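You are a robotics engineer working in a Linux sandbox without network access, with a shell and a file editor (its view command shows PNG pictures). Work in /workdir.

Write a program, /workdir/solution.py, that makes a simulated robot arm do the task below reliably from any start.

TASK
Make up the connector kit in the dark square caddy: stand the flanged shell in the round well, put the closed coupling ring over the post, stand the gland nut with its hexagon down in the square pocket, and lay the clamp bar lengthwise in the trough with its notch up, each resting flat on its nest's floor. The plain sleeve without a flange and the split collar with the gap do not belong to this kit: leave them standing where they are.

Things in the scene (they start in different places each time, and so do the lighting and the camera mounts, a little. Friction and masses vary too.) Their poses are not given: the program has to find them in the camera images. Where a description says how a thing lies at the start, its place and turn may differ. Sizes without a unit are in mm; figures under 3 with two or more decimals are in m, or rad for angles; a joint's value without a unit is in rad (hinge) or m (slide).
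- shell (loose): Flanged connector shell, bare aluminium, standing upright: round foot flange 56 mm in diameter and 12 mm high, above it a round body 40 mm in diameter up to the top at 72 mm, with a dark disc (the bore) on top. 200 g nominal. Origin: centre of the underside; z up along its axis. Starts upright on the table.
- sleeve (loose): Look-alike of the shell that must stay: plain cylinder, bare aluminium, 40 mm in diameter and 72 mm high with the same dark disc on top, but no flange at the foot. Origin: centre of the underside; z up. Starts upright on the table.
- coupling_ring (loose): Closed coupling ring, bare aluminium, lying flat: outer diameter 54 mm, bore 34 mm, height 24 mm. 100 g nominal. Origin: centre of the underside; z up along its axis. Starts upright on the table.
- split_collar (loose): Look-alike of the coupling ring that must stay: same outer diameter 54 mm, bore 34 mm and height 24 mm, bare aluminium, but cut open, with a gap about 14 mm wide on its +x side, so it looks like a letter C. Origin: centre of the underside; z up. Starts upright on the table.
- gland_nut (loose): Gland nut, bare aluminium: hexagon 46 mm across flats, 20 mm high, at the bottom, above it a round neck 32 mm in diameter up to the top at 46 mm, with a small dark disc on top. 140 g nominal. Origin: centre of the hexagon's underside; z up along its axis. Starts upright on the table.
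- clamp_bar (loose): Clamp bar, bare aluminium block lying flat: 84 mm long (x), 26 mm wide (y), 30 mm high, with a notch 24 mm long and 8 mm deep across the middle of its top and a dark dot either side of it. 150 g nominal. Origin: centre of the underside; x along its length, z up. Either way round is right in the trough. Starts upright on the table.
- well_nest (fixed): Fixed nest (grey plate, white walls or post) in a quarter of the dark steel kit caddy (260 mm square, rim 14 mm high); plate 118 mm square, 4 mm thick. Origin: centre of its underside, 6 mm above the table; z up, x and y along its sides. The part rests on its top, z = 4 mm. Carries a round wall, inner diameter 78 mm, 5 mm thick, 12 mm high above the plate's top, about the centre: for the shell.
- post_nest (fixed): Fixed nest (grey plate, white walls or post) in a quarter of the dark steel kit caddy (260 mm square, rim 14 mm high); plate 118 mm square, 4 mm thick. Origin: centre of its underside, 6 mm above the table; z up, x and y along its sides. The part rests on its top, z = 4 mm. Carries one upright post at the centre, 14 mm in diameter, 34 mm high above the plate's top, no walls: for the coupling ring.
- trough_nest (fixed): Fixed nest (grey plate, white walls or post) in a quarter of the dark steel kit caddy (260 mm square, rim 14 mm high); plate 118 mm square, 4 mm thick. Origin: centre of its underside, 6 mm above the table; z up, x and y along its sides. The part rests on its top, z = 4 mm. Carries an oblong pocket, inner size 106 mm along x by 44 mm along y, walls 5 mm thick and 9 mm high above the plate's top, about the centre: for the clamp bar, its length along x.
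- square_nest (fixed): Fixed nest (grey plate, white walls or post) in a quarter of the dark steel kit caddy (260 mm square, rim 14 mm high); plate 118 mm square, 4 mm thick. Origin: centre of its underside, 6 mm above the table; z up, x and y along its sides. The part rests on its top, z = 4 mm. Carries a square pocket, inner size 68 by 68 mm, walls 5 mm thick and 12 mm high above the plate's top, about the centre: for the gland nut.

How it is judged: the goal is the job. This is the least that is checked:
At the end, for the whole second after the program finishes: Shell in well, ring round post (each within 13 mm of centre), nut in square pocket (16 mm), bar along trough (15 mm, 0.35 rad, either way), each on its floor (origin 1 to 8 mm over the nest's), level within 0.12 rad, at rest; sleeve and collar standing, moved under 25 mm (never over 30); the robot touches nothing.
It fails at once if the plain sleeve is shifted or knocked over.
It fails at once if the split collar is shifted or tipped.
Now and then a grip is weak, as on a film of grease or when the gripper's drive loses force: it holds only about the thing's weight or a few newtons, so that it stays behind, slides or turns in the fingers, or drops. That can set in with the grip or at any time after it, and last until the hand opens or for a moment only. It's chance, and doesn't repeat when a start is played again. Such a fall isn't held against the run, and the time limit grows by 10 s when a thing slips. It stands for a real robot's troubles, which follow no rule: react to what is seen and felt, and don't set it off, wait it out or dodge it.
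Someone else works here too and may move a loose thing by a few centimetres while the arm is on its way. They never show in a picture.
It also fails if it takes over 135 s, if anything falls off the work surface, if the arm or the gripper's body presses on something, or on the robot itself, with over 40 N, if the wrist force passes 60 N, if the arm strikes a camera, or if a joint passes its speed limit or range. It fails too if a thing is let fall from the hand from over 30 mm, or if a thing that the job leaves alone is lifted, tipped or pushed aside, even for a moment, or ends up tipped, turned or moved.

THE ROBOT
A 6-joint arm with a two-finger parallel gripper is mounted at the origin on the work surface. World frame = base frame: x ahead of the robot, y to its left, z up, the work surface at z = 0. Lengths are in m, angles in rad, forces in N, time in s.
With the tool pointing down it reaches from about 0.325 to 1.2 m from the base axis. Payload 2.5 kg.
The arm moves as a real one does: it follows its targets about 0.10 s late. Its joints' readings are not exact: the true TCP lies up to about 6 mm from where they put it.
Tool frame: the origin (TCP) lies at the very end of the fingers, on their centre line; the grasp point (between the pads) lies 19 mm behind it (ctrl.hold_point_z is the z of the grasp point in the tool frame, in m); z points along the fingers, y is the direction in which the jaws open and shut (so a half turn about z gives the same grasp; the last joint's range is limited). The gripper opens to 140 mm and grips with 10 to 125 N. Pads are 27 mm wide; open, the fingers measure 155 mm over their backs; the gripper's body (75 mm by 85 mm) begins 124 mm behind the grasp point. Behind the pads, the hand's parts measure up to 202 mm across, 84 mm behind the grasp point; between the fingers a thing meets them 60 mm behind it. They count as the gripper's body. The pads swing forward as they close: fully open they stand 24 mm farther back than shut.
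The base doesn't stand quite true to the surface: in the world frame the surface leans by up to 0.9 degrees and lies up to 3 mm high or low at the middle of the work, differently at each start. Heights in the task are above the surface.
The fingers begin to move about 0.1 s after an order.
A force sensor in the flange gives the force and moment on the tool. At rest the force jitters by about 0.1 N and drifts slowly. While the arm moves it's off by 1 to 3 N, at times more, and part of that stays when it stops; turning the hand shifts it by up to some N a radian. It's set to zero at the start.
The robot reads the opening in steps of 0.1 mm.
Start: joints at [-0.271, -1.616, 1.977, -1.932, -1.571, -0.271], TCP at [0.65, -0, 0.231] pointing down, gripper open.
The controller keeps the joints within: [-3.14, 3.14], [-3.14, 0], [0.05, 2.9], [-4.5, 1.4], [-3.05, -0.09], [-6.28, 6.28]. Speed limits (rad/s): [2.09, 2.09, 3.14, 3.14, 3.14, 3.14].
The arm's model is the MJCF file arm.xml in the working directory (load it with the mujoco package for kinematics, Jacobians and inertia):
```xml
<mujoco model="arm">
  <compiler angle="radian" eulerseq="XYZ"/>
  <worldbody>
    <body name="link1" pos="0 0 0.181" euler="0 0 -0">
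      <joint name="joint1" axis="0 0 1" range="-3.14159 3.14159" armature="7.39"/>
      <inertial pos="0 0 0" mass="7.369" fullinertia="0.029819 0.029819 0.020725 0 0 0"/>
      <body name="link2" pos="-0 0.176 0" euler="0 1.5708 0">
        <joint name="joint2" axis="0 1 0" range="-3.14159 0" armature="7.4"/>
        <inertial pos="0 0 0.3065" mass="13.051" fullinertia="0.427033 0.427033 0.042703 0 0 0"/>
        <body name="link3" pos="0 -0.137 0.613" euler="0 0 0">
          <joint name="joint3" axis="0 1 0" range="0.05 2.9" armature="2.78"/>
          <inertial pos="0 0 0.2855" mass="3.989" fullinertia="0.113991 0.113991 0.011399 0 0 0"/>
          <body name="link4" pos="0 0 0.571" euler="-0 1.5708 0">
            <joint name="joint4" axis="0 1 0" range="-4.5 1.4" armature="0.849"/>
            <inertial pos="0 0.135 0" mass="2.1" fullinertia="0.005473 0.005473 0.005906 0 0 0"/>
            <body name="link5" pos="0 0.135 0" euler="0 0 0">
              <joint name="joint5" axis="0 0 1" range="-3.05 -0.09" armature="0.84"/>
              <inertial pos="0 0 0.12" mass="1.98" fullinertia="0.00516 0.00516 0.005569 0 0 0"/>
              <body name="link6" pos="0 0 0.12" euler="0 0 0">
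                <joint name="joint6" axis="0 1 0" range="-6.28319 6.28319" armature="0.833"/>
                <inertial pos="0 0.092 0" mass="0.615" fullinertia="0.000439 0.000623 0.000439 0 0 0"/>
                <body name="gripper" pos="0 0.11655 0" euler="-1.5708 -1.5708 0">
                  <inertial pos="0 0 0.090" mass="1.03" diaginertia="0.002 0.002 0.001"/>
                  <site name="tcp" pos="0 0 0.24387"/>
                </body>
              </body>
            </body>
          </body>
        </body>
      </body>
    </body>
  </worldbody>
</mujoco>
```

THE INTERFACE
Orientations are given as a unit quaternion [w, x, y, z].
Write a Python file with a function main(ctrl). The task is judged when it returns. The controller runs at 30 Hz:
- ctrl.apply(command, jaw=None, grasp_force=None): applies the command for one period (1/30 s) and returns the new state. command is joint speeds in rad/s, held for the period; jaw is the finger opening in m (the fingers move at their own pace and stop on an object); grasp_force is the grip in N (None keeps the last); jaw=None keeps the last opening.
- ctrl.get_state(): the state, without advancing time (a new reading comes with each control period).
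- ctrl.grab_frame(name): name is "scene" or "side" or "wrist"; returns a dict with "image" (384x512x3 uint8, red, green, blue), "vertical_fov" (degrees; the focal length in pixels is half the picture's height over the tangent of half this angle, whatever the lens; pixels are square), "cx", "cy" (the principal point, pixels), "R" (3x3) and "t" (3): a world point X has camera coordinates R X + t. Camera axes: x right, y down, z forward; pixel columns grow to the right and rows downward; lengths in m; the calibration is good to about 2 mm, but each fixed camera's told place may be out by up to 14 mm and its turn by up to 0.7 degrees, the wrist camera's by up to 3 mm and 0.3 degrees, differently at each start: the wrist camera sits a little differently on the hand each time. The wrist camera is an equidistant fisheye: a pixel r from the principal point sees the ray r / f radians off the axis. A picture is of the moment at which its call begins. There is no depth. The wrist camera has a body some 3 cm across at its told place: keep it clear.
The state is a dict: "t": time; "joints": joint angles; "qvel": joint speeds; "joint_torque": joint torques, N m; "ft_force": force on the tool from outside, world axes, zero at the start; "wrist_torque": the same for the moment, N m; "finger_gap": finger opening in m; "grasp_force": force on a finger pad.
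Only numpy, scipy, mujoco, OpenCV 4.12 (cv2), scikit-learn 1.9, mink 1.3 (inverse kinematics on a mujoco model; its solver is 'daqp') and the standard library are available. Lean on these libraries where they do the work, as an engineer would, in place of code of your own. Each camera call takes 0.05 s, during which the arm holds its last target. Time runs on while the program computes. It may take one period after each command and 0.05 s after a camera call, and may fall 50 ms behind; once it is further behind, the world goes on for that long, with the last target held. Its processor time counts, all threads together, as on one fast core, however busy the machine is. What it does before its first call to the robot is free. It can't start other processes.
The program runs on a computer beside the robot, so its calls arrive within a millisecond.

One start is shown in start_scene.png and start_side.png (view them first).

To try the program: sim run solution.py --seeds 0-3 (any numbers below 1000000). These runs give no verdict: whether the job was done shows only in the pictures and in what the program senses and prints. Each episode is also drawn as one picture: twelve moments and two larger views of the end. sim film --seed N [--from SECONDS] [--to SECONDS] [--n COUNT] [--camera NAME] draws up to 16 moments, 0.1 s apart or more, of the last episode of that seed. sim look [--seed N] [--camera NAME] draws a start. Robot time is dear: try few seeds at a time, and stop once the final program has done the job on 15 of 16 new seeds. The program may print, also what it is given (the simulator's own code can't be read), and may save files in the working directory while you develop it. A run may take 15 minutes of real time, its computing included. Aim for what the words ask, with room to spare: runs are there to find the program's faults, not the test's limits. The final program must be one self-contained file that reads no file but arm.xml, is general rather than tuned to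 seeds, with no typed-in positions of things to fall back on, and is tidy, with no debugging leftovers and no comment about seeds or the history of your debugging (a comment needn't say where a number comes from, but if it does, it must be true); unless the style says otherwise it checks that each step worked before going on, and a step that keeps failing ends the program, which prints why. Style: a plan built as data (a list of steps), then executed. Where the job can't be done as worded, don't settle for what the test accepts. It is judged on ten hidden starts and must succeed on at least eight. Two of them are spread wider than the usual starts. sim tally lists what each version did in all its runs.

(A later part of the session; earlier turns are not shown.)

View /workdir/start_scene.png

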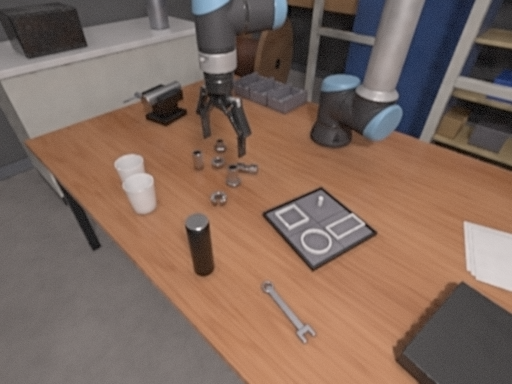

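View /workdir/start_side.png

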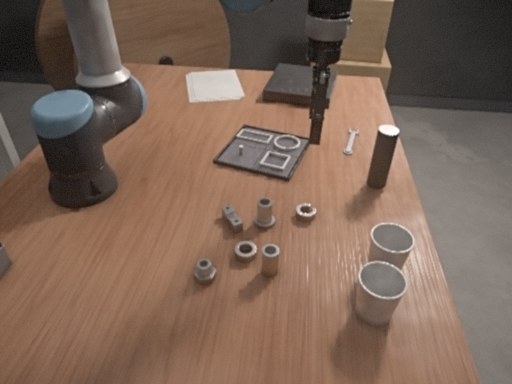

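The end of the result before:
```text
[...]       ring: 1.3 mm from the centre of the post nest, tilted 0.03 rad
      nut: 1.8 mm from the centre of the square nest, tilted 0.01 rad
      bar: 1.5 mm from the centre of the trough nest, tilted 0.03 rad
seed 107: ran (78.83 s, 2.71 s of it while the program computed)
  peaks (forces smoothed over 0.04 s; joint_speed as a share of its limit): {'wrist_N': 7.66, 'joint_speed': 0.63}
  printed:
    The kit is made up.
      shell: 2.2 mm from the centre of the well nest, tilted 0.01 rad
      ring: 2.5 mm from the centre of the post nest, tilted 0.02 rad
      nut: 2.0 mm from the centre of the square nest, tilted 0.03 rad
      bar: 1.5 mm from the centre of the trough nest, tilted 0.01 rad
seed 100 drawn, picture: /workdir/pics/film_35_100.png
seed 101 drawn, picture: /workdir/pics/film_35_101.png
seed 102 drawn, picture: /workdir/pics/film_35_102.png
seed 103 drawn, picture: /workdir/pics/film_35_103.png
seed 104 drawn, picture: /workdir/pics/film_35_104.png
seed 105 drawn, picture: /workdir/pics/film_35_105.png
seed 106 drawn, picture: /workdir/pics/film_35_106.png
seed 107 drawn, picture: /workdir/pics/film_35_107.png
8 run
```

```bash
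cd /workdir; cat > dev/ends.py <<'EOF'
import sys,glob,cv2,numpy as np
ims=[]
for s in range(int(sys.argv[1]),int(sys.argv[1])+8):
    im=cv2.imread(glob.glob(f'pics/film_*_{s}.png')[0]); r=np.hstack([cv2.resize(im[:225,:300],(300,225)).repeat(1,0),]) 
    e=im[675:]; t=np.hstack([np.vstack([im[:225,:300],im[450:675,900:]]),e[:,100:500],e[:,750:1150]]); cv2.putText(t,str(s),(310,440),0,.8,(0,255,0),2); ims.append(t)
cv2.imwrite('dev/f.png',np.vstack([np.hstack(ims[k:k+2]) for k in range(0,8,2)]))
EOF
python dev/ends.py 100
```

View /workdir/dev/f.png

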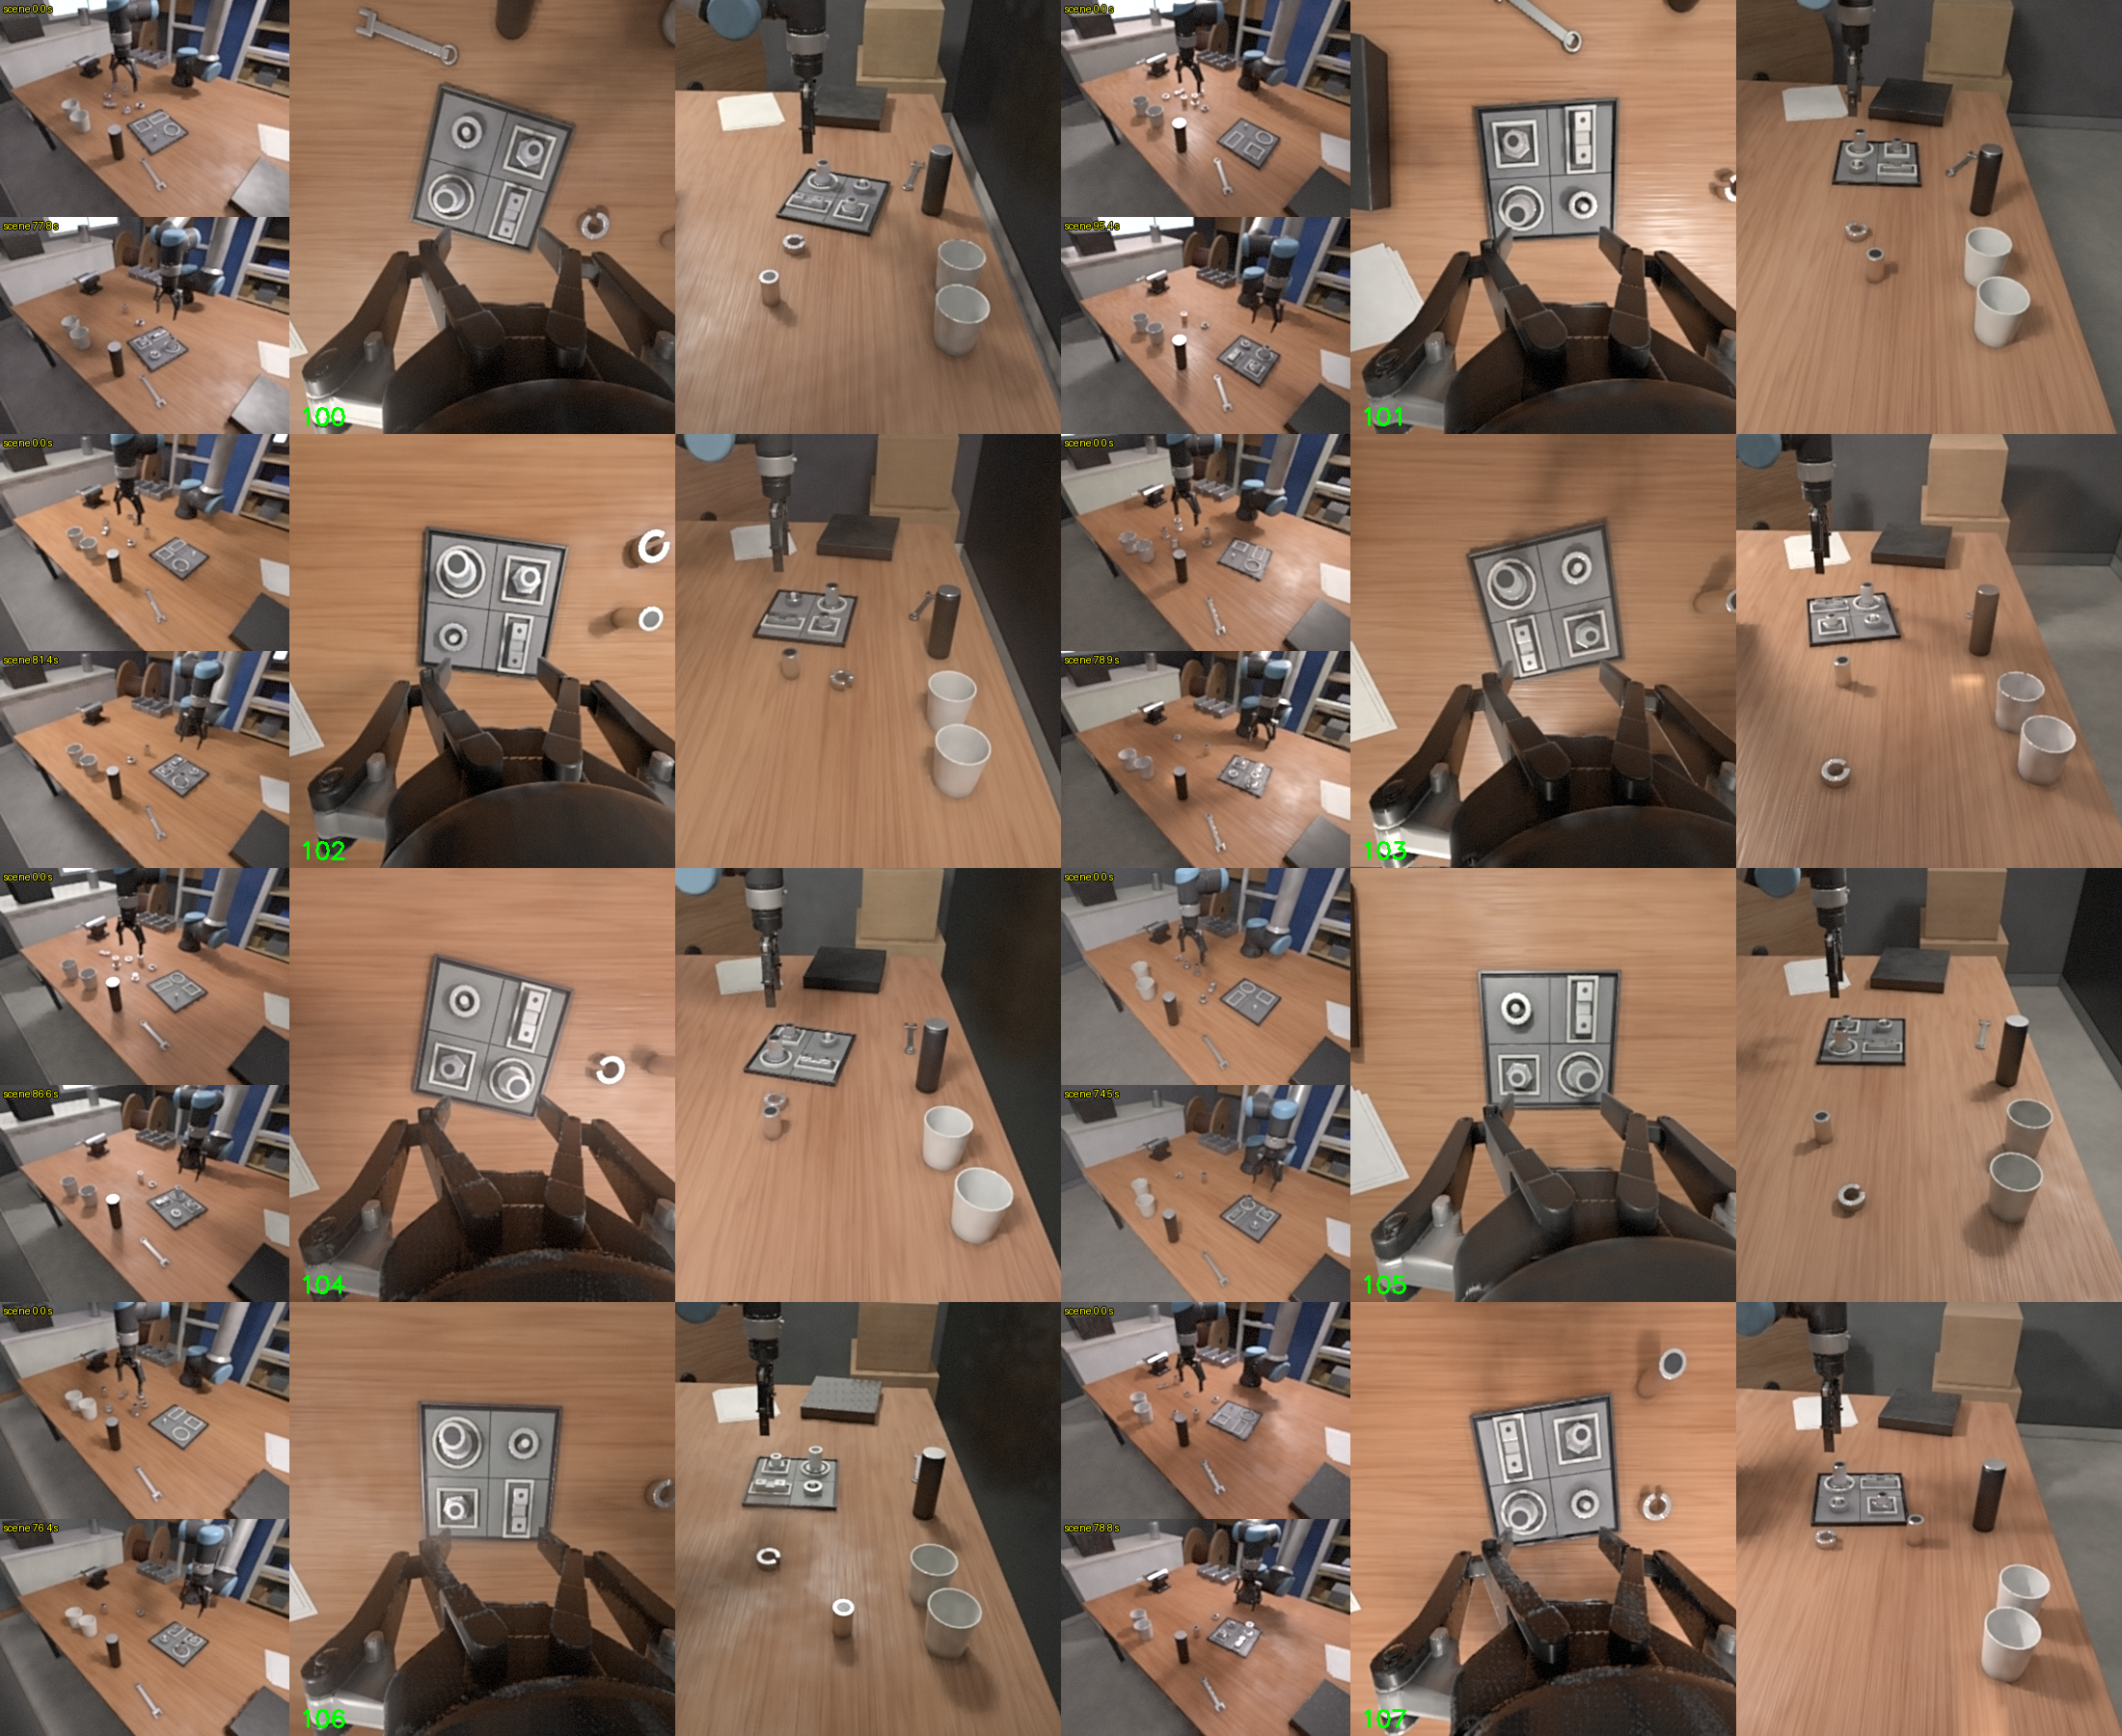

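```bash
cd /workdir; sim run solution.py --seeds 108-115 | cut -c1-200; python dev/ends.py 108; md5sum solution.py; sim tally
```

View /workdir/dev/f.png

```text
seed 108: ran (84.86 s, 3.17 s of it while the program computed)
  peaks (forces smoothed over 0.04 s; joint_speed as a share of its limit): {'wrist_N': 9.09, 'joint_speed': 0.63}; upsets: ['shell was moved 27 mm at 11.3 s']
  printed:
    At 51.5 s, pick failed: the shell slipped in the fingers.
    The kit is made up.
      shell: 0.9 mm from the centre of the well nest, tilted 0.01 rad
      ring: 4.6 mm from the centre of the post nest, tilted 0.03 rad
      nut: 2.2 mm from the centre of the square nest, tilted 0.02 rad
      bar: 0.6 mm from the centre of the trough nest, tilted 0.04 rad
seed 109: ran (88.1 s, 3.48 s of it while the program computed)
  peaks (forces smoothed over 0.04 s; joint_speed as a share of its limit): {'wrist_N': 9.68, 'joint_speed': 0.63}
  printed:
    At 69.9 s, carry failed: the grip went weak.
    The kit is made up.
      shell: 1.0 mm from the centre of the well nest, tilted 0.01 rad
      ring: 0.9 mm from the centre of the post nest, tilted 0.03 rad
      nut: 1.9 mm from the centre of the square nest, tilted 0.01 rad
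      bar: 0.9 mm from the centre of the trough nest, tilted 0.01 rad
seed 110: ran (76.36 s, 3.24 s of it while the program computed)
  peaks (forces smoothed over 0.04 s; joint_speed as a share of its limit): {'wrist_N': 10.62, 'joint_speed': 0.63}
  printed:
    The kit is made up.
      shell: 0.9 mm from the centre of the well nest, tilted 0.00 rad
      ring: 1.0 mm from the centre of the post nest, tilted 0.04 rad
      nut: 0.9 mm from the centre of the square nest, tilted 0.02 rad
      bar: 1.1 mm from the centre of the trough nest, tilted 0.03 rad
seed 111: ran (78.69 s, 3.41 s of it while the program computed)
  peaks (forces smoothed over 0.04 s; joint_speed as a share of its limit): {'wrist_N': 8.41, 'joint_speed': 0.64}
  printed:
    The kit is made up.
      shell: 1.6 mm from the centre of the well nest, tilted 0.01 rad
      ring: 1.3 mm from the centre of the post nest, tilted 0.01 rad
      nut: 0.9 mm from the centre of the square nest, tilted 0.02 rad
      bar: 1.1 mm from the centre of the trough nest, tilted 0.00 rad
seed 112: ran (79.47 s, 2.78 s of it while the program computed)
  peaks (forces smoothed over 0.04 s; joint_speed as a share of its limit): {'wrist_N': 8.7, 'joint_speed': 0.63}
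  printed:
    The kit is made up.
      shell: 1.4 mm from the centre of the well nest, tilted 0.01 rad
      ring: 1.4 mm from the centre of the post nest, tilted 0.02 rad
      nut: 1.6 mm from the centre of the square nest, tilted 0.02 rad
      bar: 0.9 mm from the centre of the trough nest, tilted 0.03 rad
seed 113: ran (91.09 s, 3.54 s of it while the program computed)
  peaks (forces smoothed over 0.04 s; joint_speed as a share of its limit): {'wrist_N': 9.57, 'joint_speed': 0.68}
  printed:
    At 33.5 s, pick failed: the shell slipped in the fingers.
    The kit is made up.
      shell: 0.8 mm from the centre of the well nest, tilted 0.01 rad
      ring: 0.6 mm from the centre of the post nest, tilted 0.01 rad
      nut: 2.2 mm from the centre of the square nest, tilted 0.01 rad
      bar: 1.1 mm from the centre of the trough nest, tilted 0.02 rad
seed 114: ran (81.58 s, 3.79 s of it while the program computed)
  peaks (forces smoothed over 0.04 s; joint_speed as a share of its limit): {'wrist_N': 8.61, 'joint_speed': 0.63}
  printed:
    The kit is made up.
      shell: 1.4 mm from the centre of the well nest, tilted 0.01 rad
      ring: 1.0 mm from the centre of the post nest, tilted 0.01 rad
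      nut: 1.6 mm from the centre of the square nest, tilted 0.01 rad
      bar: 1.3 mm from the centre of the trough nest, tilted 0.00 rad
seed 115: ran (83.38 s, 3.0 s of it while the program computed)
  peaks (forces smoothed over 0.04 s; joint_speed as a share of its limit): {'wrist_N': 12.18, 'joint_speed': 0.63}
  printed:
    At 63.9 s, pick failed: the nut slipped in the fingers.
    The kit is made up.
      shell: 0.8 mm from the centre of the well nest, tilted 0.01 rad
      ring: 1.3 mm from the centre of the post nest, tilted 0.02 rad
      nut: 1.9 mm from the centre of the square nest, tilted 0.02 rad
      bar: 0.4 mm from the centre of the trough nest, tilted 0.03 rad
seed 108 drawn, picture: /workdir/pics/film_43_108.png
seed 109 drawn, picture: /workdir/pics/film_43_109.png
seed 110 drawn, picture: /workdir/pics/film_43_110.png
seed 111 drawn, picture: /workdir/pics/film_43_111.png
seed 112 drawn, picture: /workdir/pics/film_43_112.png
seed 113 drawn, picture: /workdir/pics/film_43_113.png
seed 114 drawn, picture: /workdir/pics/film_43_114.png
seed 115 drawn, picture: /workdir/pics/film_43_115.png
8 run
599bc4857bc1fce2b35575403093d2ea  solution.py
version 1, dev/collect.py: 3 runs, on seeds 0-2; peak wrist force 2 N, highest fall 0 mm, largest shift of a thing to be left alone 0 mm
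version 2, dev/trial.py: 2 runs, on seeds 0-1; peak wrist force 17 N, highest fall 0 mm, largest shift of a thing to be left alone 0 mm
version 3, dev/trial.py: 6 runs, on seeds 2-7; peak wrist force 52 N, highest fall 0 mm, largest shift of a thing to be left alone 0 mm
version 4, dev/drop.py: 4 runs, on seeds 2-5; peak wrist force 60 N, highest fall 18 mm, largest shift of a thing to be left alone 0 mm
version 5, dev/top.py: 1 runs, on seeds 4; peak wrist force 14 N, highest fall 115 mm, largest shift of a thing to be left alone 0 mm
version 6, dev/top.py: 1 runs, on seeds 4; peak wrist force 10 N, highest fall 4 mm, largest shift of a thing to be left alone 0 mm
version 7, dev/top.py: 1 runs, on seeds 6; peak wrist force 8 N, highest fall 2 mm, largest shift of a thing to be left alone 0 mm
version 8, dev/drop.py: 4 runs, on seeds 8-11; peak wrist force 33 N, highest fall 12 mm, largest shift of a thing to be left alone 0 mm
version 9, dev/drop.py: 3 runs, on seeds 8,12-13; peak wrist force 55 N, highest fall 18 mm, largest shift of a thing to be left alone 0 mm
version 10, dev/drop.py: 2 runs, on seeds 8,13; peak wrist force 17 N, highest fall 21 mm, largest shift of a thing to be left alone 0 mm
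version 11, solution.py as it stands: 16 runs, on seeds 100-115; peak wrist force 17 N, highest fall 0 mm, largest shift of a thing to be left alone 0 mm
```

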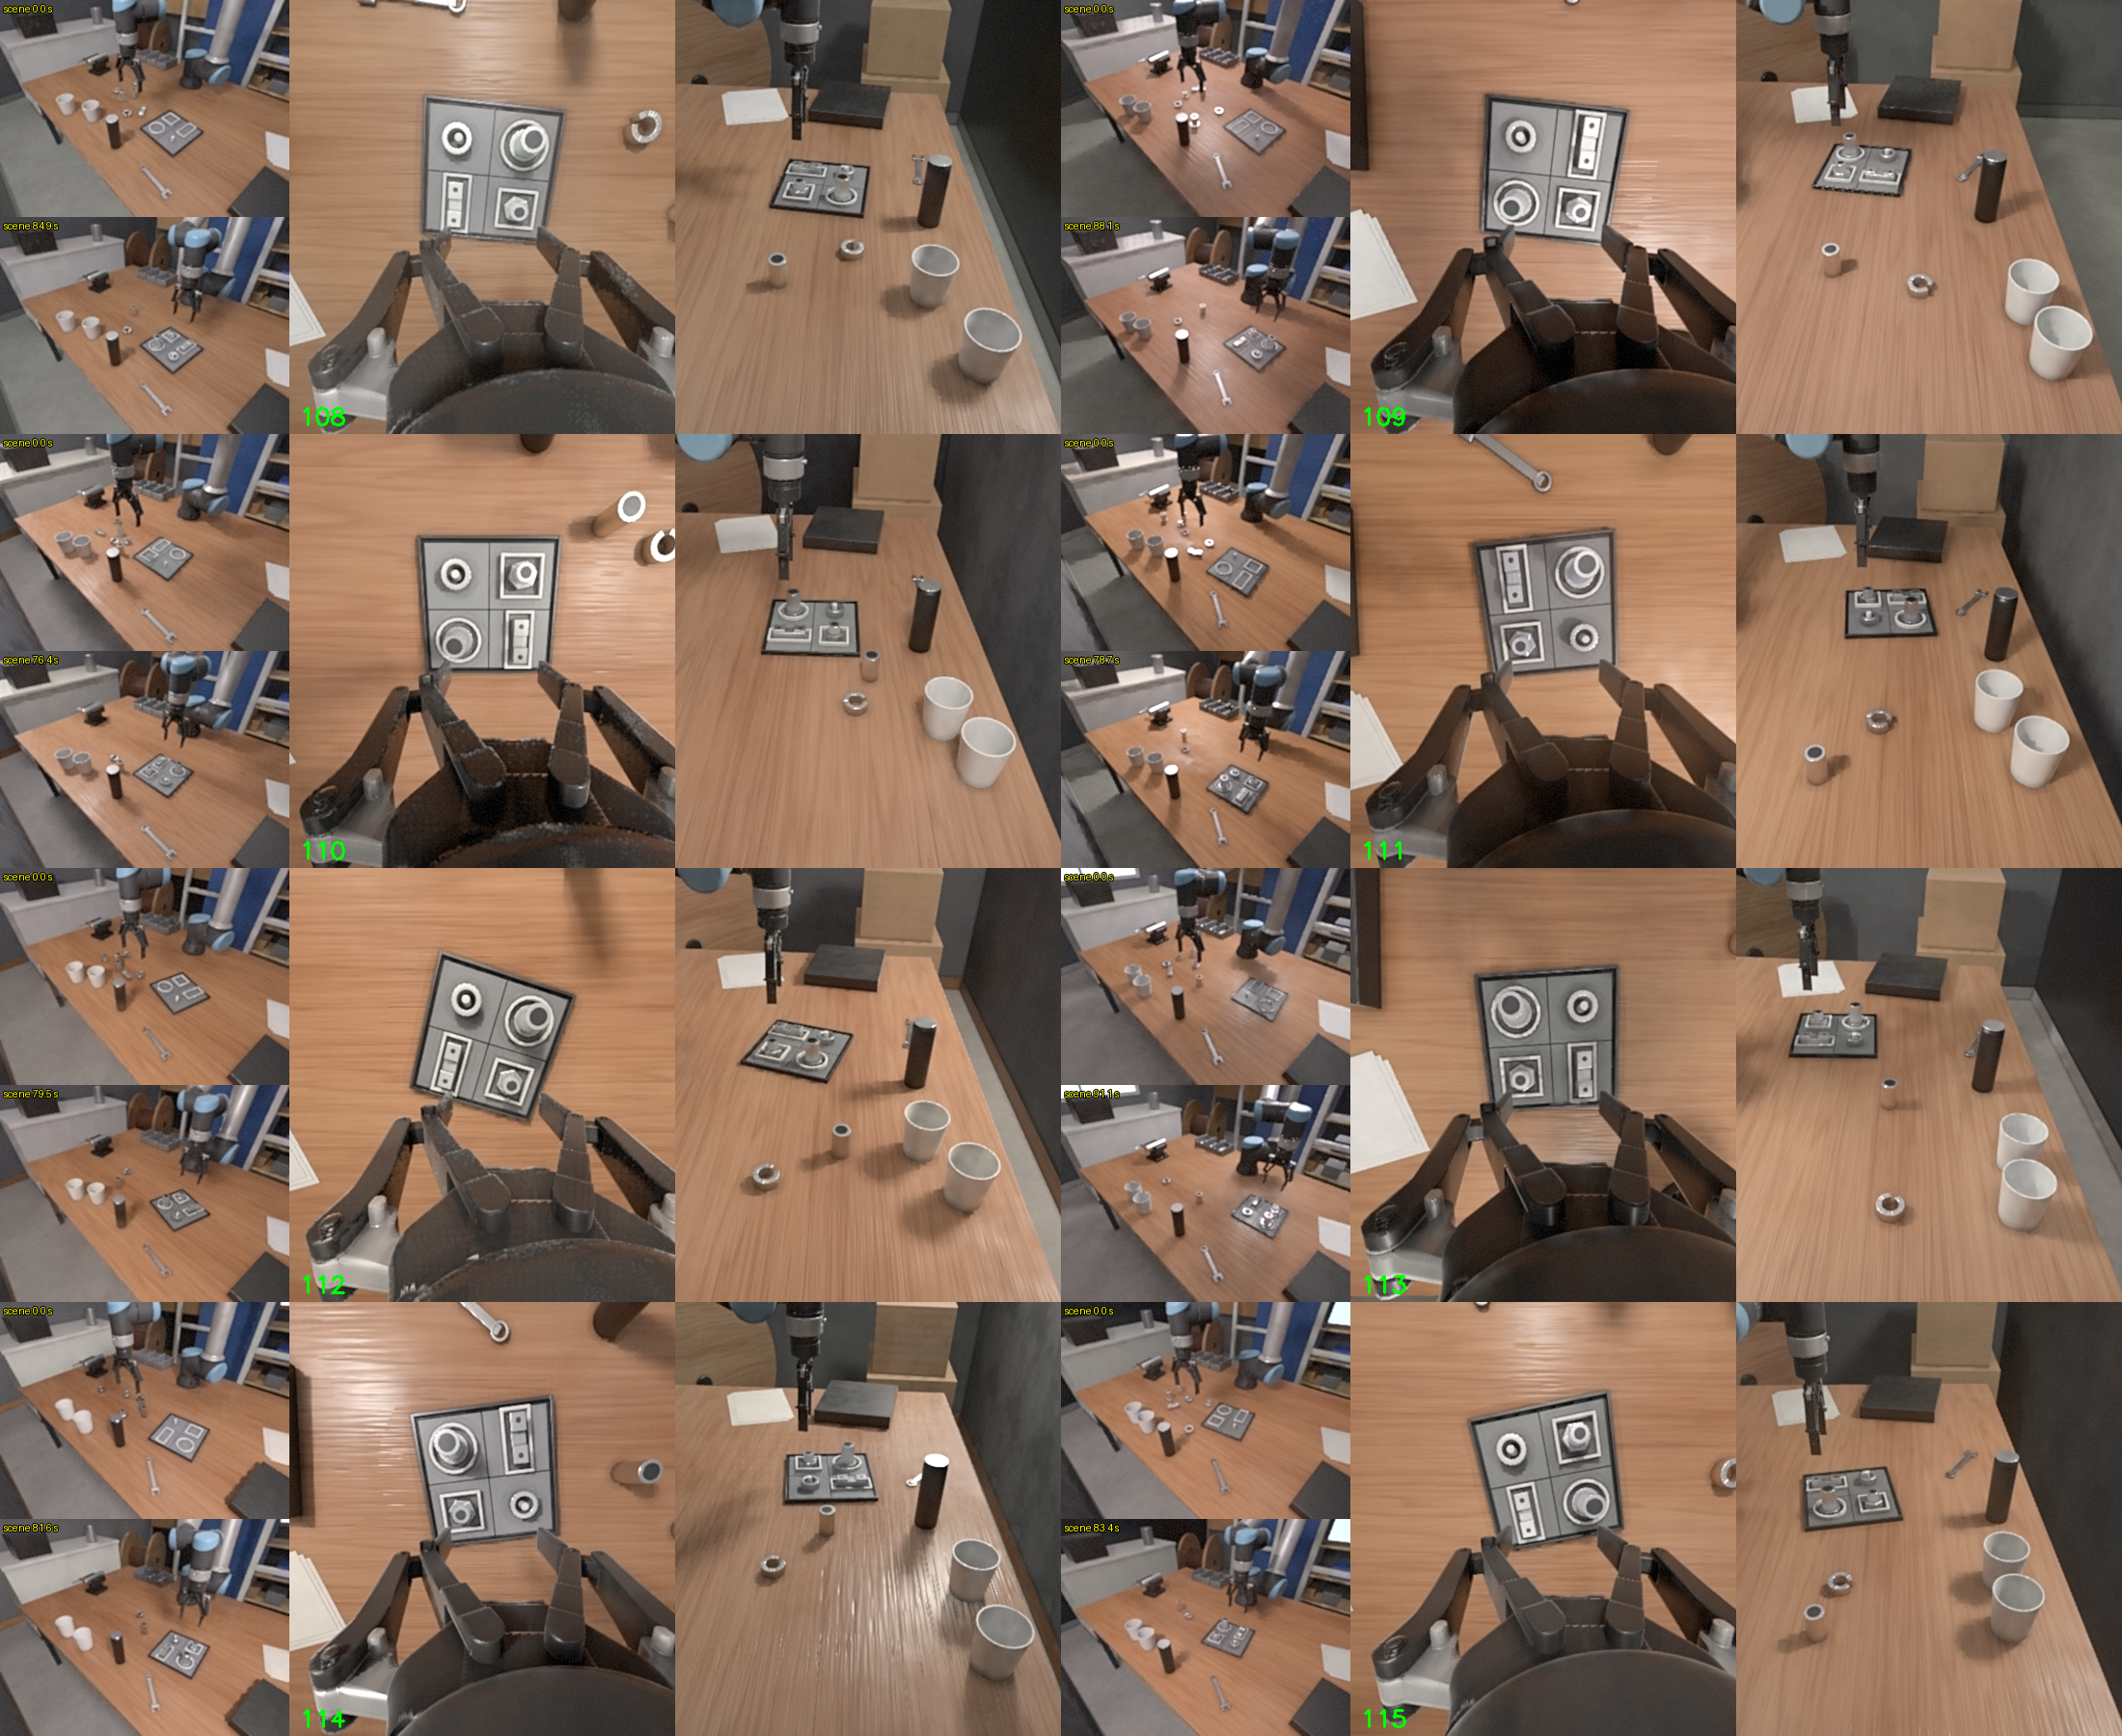

